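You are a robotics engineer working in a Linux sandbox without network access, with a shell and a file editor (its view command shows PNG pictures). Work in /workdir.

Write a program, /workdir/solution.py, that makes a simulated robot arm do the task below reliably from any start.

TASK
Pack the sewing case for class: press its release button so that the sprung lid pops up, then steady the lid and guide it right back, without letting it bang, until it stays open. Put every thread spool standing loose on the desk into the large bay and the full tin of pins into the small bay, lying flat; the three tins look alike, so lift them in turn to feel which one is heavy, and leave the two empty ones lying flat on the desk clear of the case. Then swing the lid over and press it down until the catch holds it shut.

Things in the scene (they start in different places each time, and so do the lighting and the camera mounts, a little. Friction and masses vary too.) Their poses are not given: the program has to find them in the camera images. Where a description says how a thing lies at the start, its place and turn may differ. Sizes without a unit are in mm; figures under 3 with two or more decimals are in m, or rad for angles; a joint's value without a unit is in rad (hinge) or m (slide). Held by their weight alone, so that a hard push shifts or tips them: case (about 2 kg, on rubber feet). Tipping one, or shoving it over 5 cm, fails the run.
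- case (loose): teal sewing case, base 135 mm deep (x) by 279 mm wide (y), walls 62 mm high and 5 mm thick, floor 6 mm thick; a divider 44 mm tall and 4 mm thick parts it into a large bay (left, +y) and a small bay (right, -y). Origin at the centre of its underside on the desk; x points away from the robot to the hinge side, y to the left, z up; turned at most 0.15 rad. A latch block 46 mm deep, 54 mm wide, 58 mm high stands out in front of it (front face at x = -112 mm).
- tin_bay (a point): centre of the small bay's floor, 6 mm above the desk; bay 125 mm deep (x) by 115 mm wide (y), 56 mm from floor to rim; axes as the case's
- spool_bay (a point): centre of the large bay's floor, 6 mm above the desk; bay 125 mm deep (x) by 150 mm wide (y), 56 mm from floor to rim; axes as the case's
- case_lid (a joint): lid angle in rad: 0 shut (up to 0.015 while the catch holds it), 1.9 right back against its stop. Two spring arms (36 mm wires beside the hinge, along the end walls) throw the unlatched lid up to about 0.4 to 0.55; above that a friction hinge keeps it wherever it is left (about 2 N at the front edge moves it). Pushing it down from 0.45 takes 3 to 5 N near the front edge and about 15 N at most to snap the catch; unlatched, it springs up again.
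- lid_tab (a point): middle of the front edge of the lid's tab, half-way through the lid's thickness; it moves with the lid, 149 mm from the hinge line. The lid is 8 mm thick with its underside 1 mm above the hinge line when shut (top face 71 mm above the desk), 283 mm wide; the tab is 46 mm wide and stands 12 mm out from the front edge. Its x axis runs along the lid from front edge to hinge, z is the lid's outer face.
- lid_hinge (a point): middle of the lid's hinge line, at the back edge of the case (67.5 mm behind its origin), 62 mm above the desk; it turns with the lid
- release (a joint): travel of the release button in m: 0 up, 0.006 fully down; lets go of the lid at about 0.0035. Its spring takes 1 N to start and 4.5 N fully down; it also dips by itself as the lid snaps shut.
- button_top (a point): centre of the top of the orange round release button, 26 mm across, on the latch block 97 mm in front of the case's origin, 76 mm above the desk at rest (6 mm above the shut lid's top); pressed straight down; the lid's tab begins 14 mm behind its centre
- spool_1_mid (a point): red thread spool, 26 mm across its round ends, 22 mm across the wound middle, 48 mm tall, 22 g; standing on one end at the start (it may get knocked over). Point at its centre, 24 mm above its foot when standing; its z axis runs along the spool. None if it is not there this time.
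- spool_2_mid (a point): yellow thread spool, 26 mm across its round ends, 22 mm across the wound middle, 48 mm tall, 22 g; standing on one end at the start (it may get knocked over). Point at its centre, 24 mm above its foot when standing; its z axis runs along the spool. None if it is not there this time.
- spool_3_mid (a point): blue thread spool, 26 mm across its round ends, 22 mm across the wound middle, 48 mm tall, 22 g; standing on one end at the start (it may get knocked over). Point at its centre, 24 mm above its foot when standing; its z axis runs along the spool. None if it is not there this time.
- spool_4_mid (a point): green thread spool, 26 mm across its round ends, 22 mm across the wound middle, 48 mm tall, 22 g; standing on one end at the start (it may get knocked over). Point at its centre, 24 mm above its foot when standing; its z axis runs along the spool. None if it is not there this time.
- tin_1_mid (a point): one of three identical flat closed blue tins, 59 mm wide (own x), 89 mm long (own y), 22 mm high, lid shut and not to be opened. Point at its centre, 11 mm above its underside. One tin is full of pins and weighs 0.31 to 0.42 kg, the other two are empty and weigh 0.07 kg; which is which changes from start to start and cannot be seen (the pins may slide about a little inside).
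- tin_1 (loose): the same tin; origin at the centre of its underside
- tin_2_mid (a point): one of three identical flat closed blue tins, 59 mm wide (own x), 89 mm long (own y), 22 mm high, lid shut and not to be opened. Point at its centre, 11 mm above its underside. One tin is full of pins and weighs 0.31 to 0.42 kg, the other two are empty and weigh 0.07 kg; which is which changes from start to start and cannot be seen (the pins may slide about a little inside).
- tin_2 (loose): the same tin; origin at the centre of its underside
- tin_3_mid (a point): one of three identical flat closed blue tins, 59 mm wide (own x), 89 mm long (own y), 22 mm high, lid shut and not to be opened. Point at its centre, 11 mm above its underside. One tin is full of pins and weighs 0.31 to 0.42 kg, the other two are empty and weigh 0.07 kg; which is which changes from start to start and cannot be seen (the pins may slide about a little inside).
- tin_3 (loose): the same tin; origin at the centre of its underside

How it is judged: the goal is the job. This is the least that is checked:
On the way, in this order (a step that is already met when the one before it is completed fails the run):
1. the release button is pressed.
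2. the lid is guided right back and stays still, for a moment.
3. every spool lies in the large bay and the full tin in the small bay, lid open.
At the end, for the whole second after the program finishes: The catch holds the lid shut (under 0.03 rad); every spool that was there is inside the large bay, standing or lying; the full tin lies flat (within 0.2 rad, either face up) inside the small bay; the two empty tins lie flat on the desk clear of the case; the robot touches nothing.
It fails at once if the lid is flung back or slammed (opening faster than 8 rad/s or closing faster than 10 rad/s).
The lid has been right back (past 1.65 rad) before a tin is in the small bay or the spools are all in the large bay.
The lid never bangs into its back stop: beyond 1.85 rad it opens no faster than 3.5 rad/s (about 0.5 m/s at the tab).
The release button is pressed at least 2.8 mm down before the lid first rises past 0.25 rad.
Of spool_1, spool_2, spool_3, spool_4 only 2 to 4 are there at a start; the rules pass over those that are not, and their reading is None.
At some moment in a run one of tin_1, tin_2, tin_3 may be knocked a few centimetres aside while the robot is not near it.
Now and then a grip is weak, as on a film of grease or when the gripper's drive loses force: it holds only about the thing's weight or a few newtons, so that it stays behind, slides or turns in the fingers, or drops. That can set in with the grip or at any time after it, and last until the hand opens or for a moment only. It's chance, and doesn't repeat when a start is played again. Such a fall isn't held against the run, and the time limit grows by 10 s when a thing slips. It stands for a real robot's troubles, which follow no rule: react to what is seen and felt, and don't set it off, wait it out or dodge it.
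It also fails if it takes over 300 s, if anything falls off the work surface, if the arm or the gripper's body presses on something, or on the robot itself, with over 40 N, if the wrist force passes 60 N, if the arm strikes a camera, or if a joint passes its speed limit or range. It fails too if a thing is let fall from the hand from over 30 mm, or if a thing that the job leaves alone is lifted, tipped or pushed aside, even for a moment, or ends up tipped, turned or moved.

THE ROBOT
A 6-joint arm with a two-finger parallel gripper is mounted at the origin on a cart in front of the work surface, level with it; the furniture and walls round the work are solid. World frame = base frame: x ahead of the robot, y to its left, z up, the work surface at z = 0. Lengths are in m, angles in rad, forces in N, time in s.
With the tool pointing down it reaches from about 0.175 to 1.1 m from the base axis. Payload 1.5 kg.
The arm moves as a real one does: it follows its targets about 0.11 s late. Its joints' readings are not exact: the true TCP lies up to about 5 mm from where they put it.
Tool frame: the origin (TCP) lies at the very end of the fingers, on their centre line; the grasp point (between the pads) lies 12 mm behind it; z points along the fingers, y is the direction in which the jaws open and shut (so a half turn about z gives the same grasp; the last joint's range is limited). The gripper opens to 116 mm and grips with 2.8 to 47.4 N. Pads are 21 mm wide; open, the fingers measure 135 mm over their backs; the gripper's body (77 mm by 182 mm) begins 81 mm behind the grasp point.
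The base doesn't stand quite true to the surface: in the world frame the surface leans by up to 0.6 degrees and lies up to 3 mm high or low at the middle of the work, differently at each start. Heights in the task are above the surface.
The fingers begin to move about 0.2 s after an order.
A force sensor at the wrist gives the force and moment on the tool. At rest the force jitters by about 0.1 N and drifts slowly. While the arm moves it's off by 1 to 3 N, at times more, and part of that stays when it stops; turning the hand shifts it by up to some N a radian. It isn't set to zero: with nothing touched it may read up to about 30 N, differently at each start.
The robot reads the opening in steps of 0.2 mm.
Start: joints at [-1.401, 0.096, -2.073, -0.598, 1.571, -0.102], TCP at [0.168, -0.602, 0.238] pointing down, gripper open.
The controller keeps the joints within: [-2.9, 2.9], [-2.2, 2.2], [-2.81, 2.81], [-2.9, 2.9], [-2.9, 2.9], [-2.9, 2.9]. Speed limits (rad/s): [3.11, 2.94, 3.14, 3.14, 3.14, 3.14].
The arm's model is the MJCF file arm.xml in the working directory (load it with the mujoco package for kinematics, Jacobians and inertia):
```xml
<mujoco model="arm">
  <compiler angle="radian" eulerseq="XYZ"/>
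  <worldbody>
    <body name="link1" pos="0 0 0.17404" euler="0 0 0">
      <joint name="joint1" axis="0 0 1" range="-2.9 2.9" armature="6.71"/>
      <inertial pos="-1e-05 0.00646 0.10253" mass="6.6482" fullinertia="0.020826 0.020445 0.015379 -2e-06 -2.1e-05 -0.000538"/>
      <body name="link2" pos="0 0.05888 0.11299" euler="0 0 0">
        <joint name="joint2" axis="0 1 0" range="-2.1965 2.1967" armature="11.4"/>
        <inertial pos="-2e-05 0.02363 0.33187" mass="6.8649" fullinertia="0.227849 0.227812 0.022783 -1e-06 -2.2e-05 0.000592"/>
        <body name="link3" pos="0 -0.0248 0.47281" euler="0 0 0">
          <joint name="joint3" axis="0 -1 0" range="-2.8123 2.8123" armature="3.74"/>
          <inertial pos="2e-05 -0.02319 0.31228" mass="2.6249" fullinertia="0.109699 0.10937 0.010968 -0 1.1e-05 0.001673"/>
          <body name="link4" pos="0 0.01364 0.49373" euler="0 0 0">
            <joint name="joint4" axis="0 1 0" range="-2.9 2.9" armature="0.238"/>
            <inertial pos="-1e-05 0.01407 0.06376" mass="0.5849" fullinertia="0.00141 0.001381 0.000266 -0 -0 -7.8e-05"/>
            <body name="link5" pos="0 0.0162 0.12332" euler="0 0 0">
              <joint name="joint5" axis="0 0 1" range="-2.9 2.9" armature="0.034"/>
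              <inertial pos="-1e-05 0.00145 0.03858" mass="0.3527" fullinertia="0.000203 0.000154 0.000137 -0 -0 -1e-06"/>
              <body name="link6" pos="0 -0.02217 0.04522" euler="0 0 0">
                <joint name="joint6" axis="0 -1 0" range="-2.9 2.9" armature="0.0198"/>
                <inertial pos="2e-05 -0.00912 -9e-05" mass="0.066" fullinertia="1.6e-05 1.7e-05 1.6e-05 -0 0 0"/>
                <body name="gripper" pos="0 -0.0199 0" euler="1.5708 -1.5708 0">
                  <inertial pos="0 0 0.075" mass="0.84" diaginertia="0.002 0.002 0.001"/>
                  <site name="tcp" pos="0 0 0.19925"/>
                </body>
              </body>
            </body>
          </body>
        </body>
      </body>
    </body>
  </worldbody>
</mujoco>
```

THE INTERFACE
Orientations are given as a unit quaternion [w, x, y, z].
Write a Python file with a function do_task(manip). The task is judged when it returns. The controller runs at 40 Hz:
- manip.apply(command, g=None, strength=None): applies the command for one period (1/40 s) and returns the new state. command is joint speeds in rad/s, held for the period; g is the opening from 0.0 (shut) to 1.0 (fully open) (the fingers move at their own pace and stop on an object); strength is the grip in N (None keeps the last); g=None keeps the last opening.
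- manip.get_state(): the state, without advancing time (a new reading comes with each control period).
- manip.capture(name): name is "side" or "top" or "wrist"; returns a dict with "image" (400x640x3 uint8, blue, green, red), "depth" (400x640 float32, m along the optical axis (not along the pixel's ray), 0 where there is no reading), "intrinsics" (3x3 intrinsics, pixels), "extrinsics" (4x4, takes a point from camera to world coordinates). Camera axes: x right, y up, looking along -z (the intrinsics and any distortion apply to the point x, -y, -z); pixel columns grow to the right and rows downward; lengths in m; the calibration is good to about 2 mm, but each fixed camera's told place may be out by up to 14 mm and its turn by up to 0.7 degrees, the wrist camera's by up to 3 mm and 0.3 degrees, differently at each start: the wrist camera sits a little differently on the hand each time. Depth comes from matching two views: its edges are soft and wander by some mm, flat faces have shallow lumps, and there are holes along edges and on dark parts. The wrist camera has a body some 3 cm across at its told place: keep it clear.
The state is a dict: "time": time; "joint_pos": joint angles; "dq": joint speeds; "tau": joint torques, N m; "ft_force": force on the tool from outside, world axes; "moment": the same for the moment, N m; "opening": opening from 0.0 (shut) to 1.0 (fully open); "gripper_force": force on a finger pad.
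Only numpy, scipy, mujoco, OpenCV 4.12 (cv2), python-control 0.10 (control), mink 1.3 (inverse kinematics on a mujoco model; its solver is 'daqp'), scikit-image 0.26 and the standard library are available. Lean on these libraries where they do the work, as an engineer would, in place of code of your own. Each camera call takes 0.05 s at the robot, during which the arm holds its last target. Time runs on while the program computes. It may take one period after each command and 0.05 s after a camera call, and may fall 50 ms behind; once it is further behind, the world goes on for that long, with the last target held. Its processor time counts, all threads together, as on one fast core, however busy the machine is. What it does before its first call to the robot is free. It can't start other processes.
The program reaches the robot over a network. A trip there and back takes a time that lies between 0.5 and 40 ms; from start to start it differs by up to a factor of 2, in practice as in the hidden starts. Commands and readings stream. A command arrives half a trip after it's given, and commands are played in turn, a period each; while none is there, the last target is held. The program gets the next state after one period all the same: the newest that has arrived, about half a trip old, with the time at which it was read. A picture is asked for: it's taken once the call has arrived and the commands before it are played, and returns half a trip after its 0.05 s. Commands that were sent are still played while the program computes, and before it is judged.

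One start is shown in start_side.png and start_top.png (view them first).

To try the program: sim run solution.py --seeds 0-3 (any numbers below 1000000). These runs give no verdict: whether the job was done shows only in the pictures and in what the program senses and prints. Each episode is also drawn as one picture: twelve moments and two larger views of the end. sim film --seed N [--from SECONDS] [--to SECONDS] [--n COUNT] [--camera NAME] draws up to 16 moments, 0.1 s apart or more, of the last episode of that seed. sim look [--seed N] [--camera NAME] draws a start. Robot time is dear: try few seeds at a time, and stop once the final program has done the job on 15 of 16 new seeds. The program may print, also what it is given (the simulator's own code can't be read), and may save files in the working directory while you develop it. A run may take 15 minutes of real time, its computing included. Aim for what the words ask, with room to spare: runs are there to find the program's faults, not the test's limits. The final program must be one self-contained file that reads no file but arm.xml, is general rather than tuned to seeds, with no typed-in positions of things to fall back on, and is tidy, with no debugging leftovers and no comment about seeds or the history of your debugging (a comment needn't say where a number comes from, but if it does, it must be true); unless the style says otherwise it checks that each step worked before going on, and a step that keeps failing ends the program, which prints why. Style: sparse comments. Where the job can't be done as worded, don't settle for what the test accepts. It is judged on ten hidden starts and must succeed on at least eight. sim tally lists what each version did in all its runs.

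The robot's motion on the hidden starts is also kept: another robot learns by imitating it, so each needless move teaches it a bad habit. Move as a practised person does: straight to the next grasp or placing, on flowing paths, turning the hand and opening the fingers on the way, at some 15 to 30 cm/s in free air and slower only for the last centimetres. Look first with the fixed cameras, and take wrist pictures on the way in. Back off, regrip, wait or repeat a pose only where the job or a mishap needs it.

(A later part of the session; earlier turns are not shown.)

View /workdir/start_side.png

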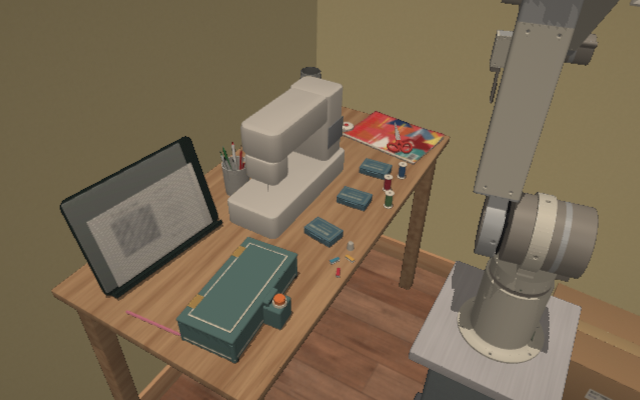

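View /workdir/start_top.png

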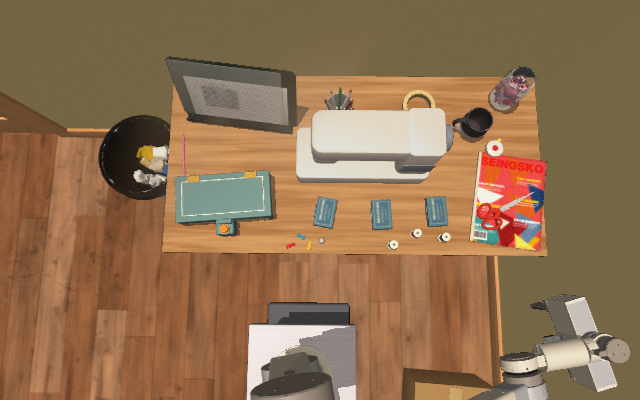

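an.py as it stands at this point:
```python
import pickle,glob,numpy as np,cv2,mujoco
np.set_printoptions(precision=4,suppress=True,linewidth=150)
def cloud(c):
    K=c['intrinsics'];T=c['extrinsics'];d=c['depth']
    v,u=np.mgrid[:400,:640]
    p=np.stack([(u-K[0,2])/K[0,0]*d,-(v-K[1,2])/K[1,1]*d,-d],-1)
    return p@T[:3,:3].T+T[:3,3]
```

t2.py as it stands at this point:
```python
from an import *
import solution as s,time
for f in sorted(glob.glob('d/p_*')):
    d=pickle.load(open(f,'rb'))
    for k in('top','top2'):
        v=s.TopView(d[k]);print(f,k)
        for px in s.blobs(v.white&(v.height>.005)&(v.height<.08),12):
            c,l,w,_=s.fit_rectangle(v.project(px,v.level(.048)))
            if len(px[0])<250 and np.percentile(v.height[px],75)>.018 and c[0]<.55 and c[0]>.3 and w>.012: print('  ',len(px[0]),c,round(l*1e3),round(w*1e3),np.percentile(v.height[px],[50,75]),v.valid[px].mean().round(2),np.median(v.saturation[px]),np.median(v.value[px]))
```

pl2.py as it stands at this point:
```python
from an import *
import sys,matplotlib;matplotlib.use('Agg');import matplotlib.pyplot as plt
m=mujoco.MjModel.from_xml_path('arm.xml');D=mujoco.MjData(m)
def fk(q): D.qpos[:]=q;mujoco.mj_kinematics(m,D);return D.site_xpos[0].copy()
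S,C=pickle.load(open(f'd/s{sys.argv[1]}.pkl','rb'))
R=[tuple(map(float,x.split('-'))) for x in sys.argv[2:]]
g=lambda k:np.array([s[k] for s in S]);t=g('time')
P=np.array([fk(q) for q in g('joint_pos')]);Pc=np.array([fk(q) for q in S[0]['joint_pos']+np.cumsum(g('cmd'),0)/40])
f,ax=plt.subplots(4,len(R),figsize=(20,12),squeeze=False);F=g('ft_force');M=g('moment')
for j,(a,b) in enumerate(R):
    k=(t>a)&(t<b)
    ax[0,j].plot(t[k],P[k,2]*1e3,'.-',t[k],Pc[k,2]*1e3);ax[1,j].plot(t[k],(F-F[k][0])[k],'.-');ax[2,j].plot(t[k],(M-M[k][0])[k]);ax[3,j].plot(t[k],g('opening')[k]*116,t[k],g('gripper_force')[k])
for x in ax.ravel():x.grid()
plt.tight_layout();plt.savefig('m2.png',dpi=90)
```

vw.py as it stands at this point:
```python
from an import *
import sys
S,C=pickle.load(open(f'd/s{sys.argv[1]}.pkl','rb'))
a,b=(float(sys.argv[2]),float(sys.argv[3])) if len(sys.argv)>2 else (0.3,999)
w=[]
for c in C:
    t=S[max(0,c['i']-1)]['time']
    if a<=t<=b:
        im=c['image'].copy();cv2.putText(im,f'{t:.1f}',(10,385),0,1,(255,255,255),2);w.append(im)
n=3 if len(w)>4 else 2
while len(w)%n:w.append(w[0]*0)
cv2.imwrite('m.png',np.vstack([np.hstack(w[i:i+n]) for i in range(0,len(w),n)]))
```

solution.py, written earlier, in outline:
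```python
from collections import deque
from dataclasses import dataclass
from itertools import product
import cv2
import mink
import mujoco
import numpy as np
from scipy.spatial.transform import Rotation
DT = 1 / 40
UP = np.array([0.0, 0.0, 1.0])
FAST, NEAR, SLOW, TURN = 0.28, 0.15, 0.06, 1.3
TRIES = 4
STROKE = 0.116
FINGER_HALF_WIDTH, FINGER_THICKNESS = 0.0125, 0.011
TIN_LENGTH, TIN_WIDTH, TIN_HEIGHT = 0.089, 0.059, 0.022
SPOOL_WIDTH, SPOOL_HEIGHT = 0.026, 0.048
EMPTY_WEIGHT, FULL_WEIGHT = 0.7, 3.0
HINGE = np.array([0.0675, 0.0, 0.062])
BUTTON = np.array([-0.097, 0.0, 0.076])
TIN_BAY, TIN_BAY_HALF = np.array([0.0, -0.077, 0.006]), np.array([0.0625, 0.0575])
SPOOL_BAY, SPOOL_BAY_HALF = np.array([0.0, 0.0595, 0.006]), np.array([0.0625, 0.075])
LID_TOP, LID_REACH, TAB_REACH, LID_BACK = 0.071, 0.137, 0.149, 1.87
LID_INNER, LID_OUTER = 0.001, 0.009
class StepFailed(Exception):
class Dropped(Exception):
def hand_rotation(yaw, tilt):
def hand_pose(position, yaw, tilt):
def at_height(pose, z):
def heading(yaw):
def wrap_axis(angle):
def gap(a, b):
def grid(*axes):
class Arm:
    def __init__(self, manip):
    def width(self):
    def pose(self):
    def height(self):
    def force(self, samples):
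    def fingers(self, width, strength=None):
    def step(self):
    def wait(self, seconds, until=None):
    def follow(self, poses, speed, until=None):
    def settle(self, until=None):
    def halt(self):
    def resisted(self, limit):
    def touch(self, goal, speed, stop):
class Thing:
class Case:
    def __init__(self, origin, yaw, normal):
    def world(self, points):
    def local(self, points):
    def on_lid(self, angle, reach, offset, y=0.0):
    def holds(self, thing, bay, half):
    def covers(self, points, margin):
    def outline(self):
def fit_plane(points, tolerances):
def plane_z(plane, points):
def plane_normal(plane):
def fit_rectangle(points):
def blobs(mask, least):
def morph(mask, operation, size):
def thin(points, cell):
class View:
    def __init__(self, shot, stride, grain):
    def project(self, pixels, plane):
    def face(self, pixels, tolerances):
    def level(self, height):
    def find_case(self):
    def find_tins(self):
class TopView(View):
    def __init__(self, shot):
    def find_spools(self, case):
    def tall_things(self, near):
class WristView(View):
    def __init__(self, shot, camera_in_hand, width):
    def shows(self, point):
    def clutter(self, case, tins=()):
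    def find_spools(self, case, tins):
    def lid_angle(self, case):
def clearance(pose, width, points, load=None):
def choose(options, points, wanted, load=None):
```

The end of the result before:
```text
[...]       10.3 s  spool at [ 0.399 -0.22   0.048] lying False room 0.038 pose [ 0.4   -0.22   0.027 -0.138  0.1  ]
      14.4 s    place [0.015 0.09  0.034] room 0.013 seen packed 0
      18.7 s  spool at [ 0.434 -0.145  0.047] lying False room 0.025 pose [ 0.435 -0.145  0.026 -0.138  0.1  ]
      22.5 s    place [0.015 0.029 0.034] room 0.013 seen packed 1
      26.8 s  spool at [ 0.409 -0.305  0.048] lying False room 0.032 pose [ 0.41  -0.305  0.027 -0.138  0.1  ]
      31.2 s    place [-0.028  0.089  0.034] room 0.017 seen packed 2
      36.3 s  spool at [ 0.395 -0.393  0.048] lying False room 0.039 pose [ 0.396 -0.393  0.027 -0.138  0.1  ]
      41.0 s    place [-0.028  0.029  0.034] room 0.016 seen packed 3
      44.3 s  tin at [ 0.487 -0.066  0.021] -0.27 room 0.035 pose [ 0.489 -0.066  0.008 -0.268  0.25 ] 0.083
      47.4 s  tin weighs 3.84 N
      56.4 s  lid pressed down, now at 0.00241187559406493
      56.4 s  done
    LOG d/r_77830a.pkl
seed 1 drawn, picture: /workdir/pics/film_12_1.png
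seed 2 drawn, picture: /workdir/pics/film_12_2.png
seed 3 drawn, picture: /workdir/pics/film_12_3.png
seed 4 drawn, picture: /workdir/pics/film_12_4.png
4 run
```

```bash
cd /workdir; cat > t2.py <<'E'
from an import *
import solution as s,time,sys
for f in sys.argv[1:]:
        S,C=pickle.load(open(f'd/s{f}.pkl','rb'))
        v=s.TopView(C[1]);print(f,v.desk,[x.top for x in v.find_spools(v.find_case())])
        for px in s.blobs(v.white&(v.value>150)&(v.height>.005)&(v.height<.08),12):
            c,l,w,_=s.fit_rectangle(v.project(px,v.level(.048)))
            if len(px[0])<250 and c[0]<.47 and c[0]>.3 and -.5<c[1]<0 and w>.01: print('  ',len(px[0]),c,round(l*1e3),round(w*1e3),np.percentile(v.height[px],[50,75]),v.valid[px].mean().round(2),np.median(v.saturation[px]),np.median(v.value[px]))
E
python t2.py 1 2 3 4; python pl2.py 3 4.6-8.6 28.5-31 34-35.5 37.5-39.5; cp m2.png m.png;  python pl2.py 2 4.6-8.6 11-13 14.8-16.5 49-51
```

View /workdir/m.png

View /workdir/m2.png

```text
1 [-0.0122  0.0053  0.0001] [array([ 0.431 , -0.1397,  0.0421]), array([ 0.4152, -0.4369,  0.0407])]
   28 [ 0.4547 -0.0646] 44 27 [0.0207 0.0227] 1.0 31.0 159.5
   18 [ 0.4402 -0.499 ] 19 13 [0.0082 0.0097] 1.0 53.5 217.5
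   52 [ 0.431  -0.1397] 21 21 [0.0396 0.044 ] 1.0 42.5 246.5
   69 [ 0.4149 -0.4927] 37 33 [0.0101 0.0121] 1.0 52.0 227.0
   41 [ 0.4166 -0.4369] 21 18 [0.0332 0.0359] 1.0 42.0 247.0
   24 [ 0.3997 -0.2304] 18 12 [0.0359 0.039 ] 1.0 41.0 247.0
2 [0.002  0.0091 0.0064] [array([ 0.4547, -0.1262,  0.0542]), array([ 0.4404, -0.2929,  0.0526])]
   53 [ 0.4546 -0.1262] 26 21 [0.0339 0.0394] 1.0 28.0 249.0
   51 [ 0.4417 -0.296 ] 21 21 [0.0349 0.0438] 1.0 29.0 249.0
   26 [ 0.4184 -0.1699] 21 12 [0.0292 0.0311] 1.0 28.0 249.0
3 [ 0.006  -0.0063  0.0025] [array([ 0.3888, -0.3182,  0.0548])]
   37 [ 0.4588 -0.4602] 21 15 [0.0333 0.0404] 1.0 24.0 249.0
   56 [ 0.3888 -0.3182] 24 21 [0.0258 0.0348] 1.0 23.0 249.0
4 [-0.0094 -0.0013 -0.008 ] [array([ 0.3984, -0.2992,  0.0366]), array([ 0.3891, -0.2121,  0.0366]), array([ 0.3847, -0.3869,  0.0368])]
   39 [ 0.4282 -0.1389] 25 16 [0.0309 0.0359] 1.0 7.0 245.0
   57 [ 0.3989 -0.3001] 26 24 [0.0327 0.0387] 1.0 8.0 244.0
   55 [ 0.3847 -0.3868] 24 21 [0.0335 0.0382] 1.0 9.0 246.0
   63 [ 0.3884 -0.2113] 27 23 [0.0309 0.0372] 1.0 7.0 244.0
   18 [ 0.3893 -0.05  ] 12 11 [0.0114 0.0131] 1.0 25.0 235.5
```

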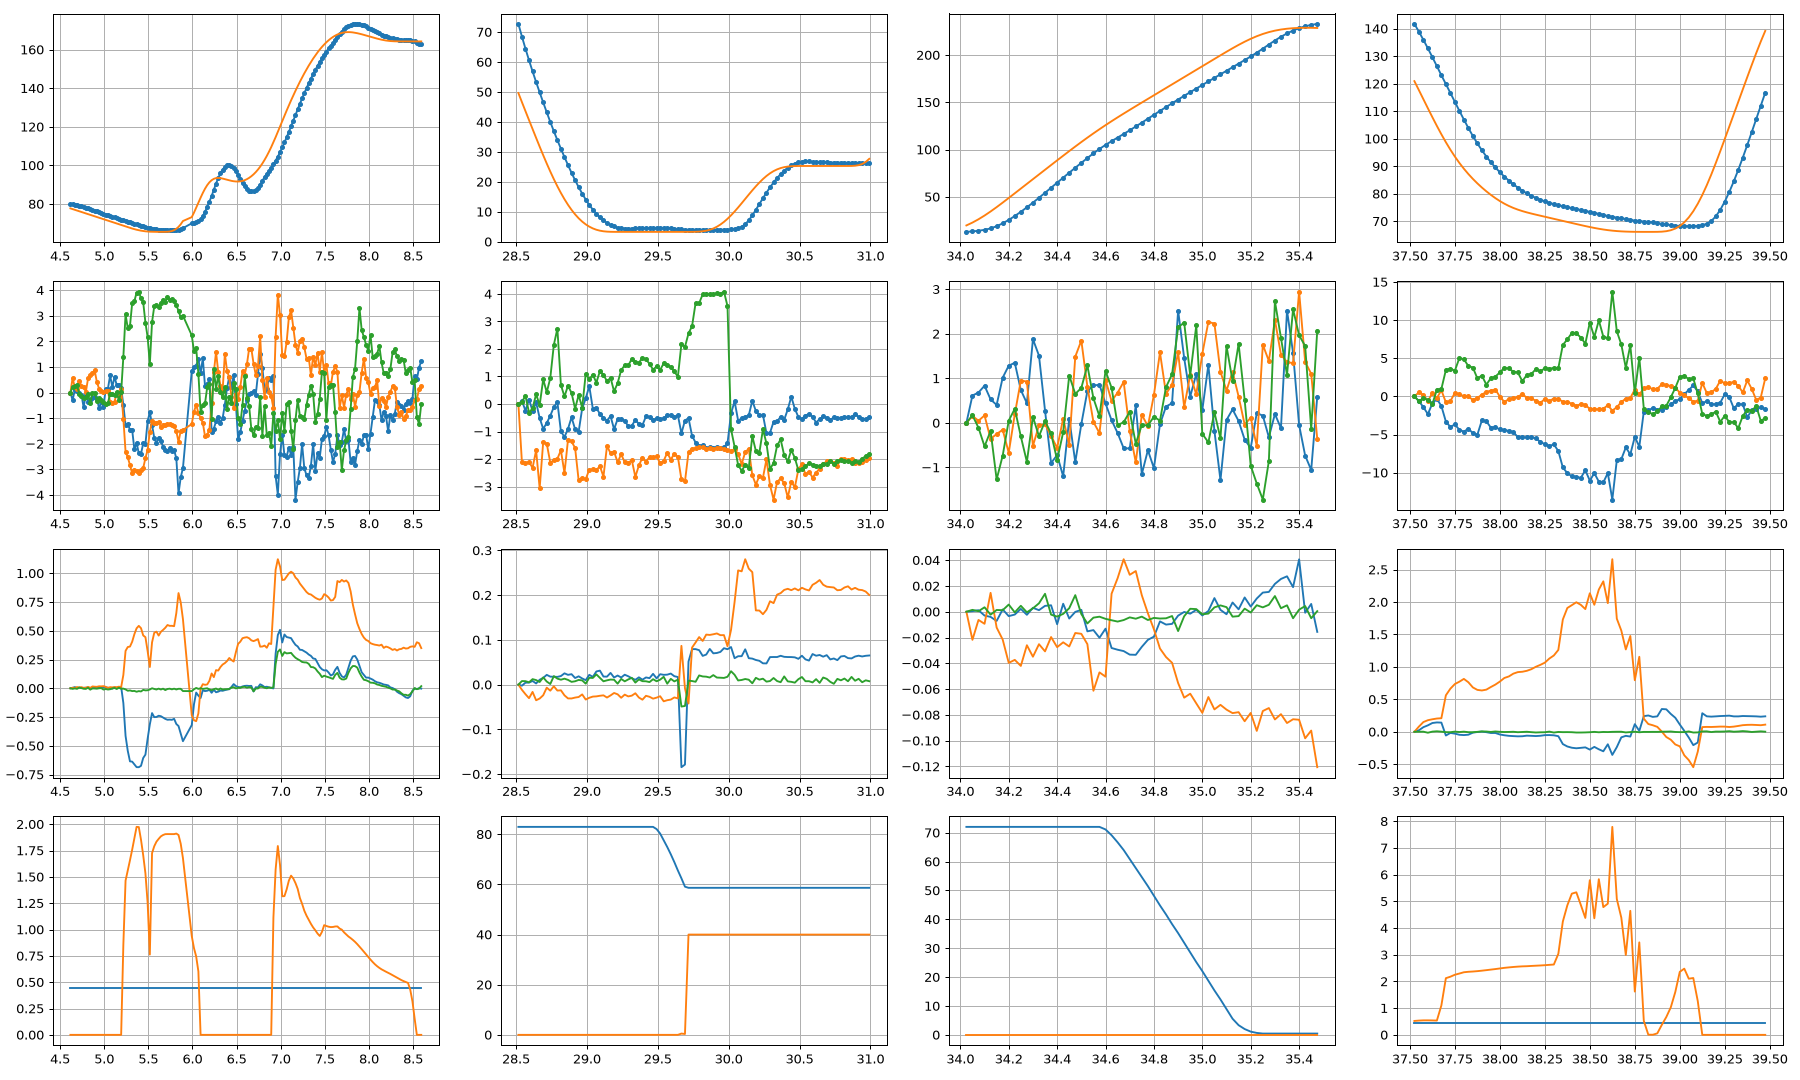

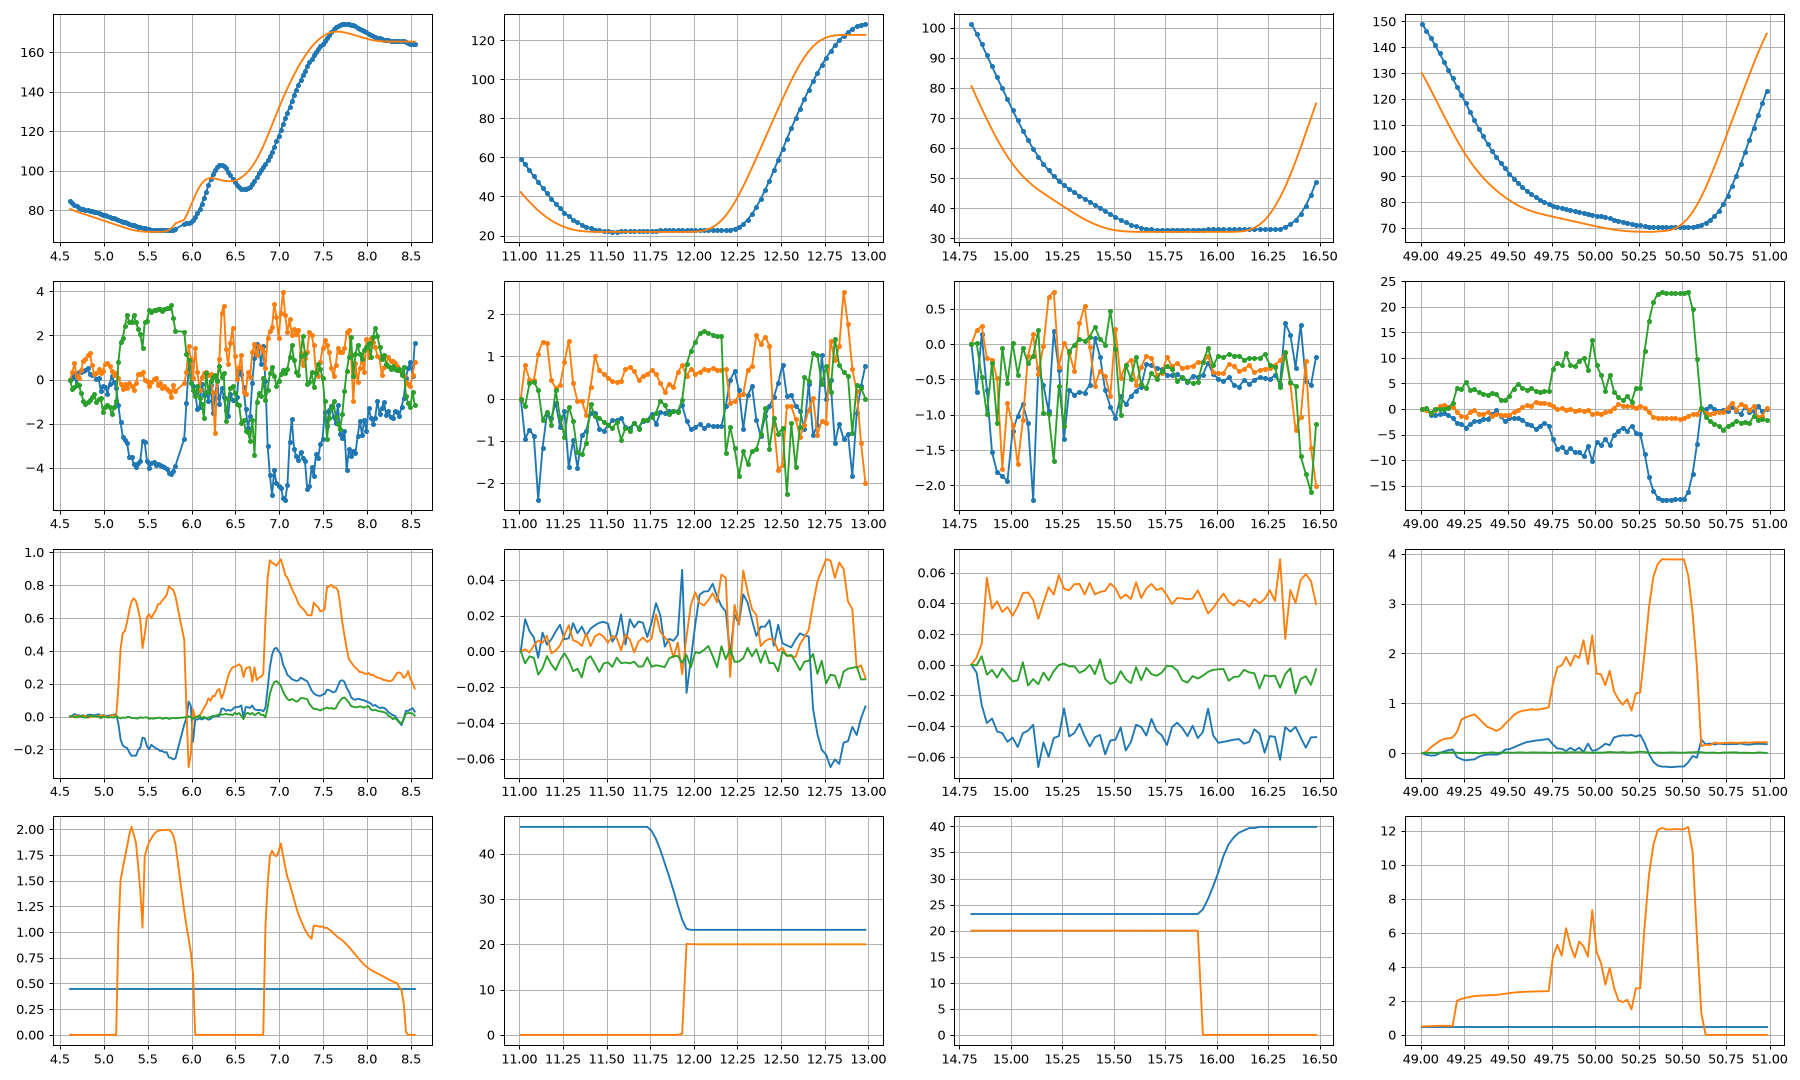

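```bash
cd /workdir; cat > replay.py <<'E'
from an import *
import solution as s,sys
class M:
    def __init__(m,n): m.S,m.C=pickle.load(open(f'd/s{n}.pkl','rb'));m.i=0;m.c=0
    def get_state(m): return m.S[0]
    def apply(m,v,g=None,strength=None): m.i+=1;return m.S[min(m.i-1,len(m.S)-1)]
    def capture(m,n): m.c+=1;c=m.C[m.c-1];m.i=c['i'];return c
if __name__=='__main__':
    oc=s.clearance
    def cl(pose,width,points,load=None):
        r=oc(pose,width,points,load)
        if r<.006:
            i=np.argmin([oc(pose,width,p[None],load) for p in points]);print('   ',pose,width,round(r,4),points[i],(points[i]-pose[:3])@s.hand_rotation(*pose[3:]))
        return r
    s.clearance=cl
    s.do_task(M(sys.argv[1]))
E
python replay.py 3; python vw.py 3
```

View /workdir/m.png

```text
   0.2 s  found the case, three tins and 1 spools
   5.2 s  contact -0.0049
   5.9 s  button pressed, lid at 0.45266004357762446
   8.6 s  lid guided back to 1.8479464716288765
  10.7 s  spool at [ 0.385 -0.308  0.04 ] lying False room 0.027 pose [ 0.387 -0.308  0.019  0.011  0.1  ]
  14.9 s    place [0.015 0.09  0.034] room 0.008 seen packed 0
  20.0 s  spool at [ 0.458 -0.45   0.039] lying False room 0.024 pose [ 0.459 -0.45   0.018  0.011  0.1  ]
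    [0.5456 0.2799 0.0304 0.0115 0.1   ] 0.04 0.0 [0.5471 0.2691 0.0154] [-0.0001  0.0108  0.0151]
  24.7 s    place [0.015 0.03  0.034] room 0.008 seen packed 1
    [ 0.494  -0.0248  0.0033 -0.208   0.25  ] 0.083 0.0007 [0.497  0.0163 0.0039] [-0.0051 -0.0408 -0.002 ]
    [ 0.494  -0.0248  0.0033 -0.208   0.4   ] 0.083 0.0007 [0.497  0.0163 0.0039] [-0.0048 -0.0408 -0.0027]
    [ 0.494  -0.0248  0.0033 -0.208   0.1   ] 0.083 0.0007 [0.497  0.0163 0.0039] [-0.0054 -0.0408 -0.0012]
    [ 0.494  -0.0248  0.0033 -0.208   0.25  ] 0.073 0.0 [0.497  0.0163 0.0039] [-0.0051 -0.0408 -0.002 ]
    [ 0.494  -0.0248  0.0033 -0.208   0.4   ] 0.073 0.0 [0.497  0.0163 0.0039] [-0.0048 -0.0408 -0.0027]
    [ 0.494  -0.0248  0.0033 -0.208   0.1   ] 0.073 0.0 [0.497  0.0163 0.0039] [-0.0054 -0.0408 -0.0012]
    [ 0.4822 -0.0223  0.0033 -0.208   0.25  ] 0.083 0.0012 [0.497  0.0163 0.0039] [ 0.0065 -0.0408  0.001 ]
    [ 0.4822 -0.0223  0.0033 -0.208   0.4   ] 0.083 0.0021 [0.497  0.0163 0.0039] [ 0.0063 -0.0408  0.002 ]
    [ 0.4822 -0.0223  0.0033 -0.208   0.1   ] 0.083 0.0007 [0.497  0.0163 0.0039] [ 0.0066 -0.0408  0.    ]
    [ 0.4822 -0.0223  0.0033 -0.208   0.25  ] 0.073 0.001 [0.497  0.0163 0.0039] [ 0.0065 -0.0408  0.001 ]
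    [ 0.4822 -0.0223  0.0033 -0.208   0.4   ] 0.073 0.002 [0.497  0.0163 0.0039] [ 0.0063 -0.0408  0.002 ]
    [ 0.4822 -0.0223  0.0033 -0.208   0.1   ] 0.073 0.0 [0.497  0.0163 0.0039] [ 0.0066 -0.0408  0.    ]
    [ 0.5057 -0.0273  0.0033 -0.208   0.25  ] 0.083 0.0043 [0.497  0.0163 0.0039] [-0.0168 -0.0408 -0.0049]
    [ 0.5057 -0.0273  0.0033 -0.208   0.4   ] 0.083 0.0034 [0.497  0.0163 0.0039] [-0.0158 -0.0408 -0.0074]
    [ 0.5057 -0.0273  0.0033 -0.208   0.1   ] 0.083 0.0049 [0.497  0.0163 0.0039] [-0.0173 -0.0408 -0.0024]
    [ 0.5057 -0.0273  0.0033 -0.208   0.25  ] 0.073 0.0043 [0.497  0.0163 0.0039] [-0.0168 -0.0408 -0.0049]
    [ 0.5057 -0.0273  0.0033 -0.208   0.4   ] 0.073 0.0033 [0.497  0.0163 0.0039] [-0.0158 -0.0408 -0.0074]
    [ 0.5057 -0.0273  0.0033 -0.208   0.1   ] 0.073 0.0048 [0.497  0.0163 0.0039] [-0.0173 -0.0408 -0.0024]
  27.8 s  tin at [ 0.492 -0.024  0.016] -0.21 room 0.007 pose [ 0.47  -0.02   0.003 -0.208  0.25 ] 0.083
  30.8 s  tin weighs 3.69 N
  39.8 s  lid pressed down, now at -0.0010011356384064876
  39.8 s  done
```

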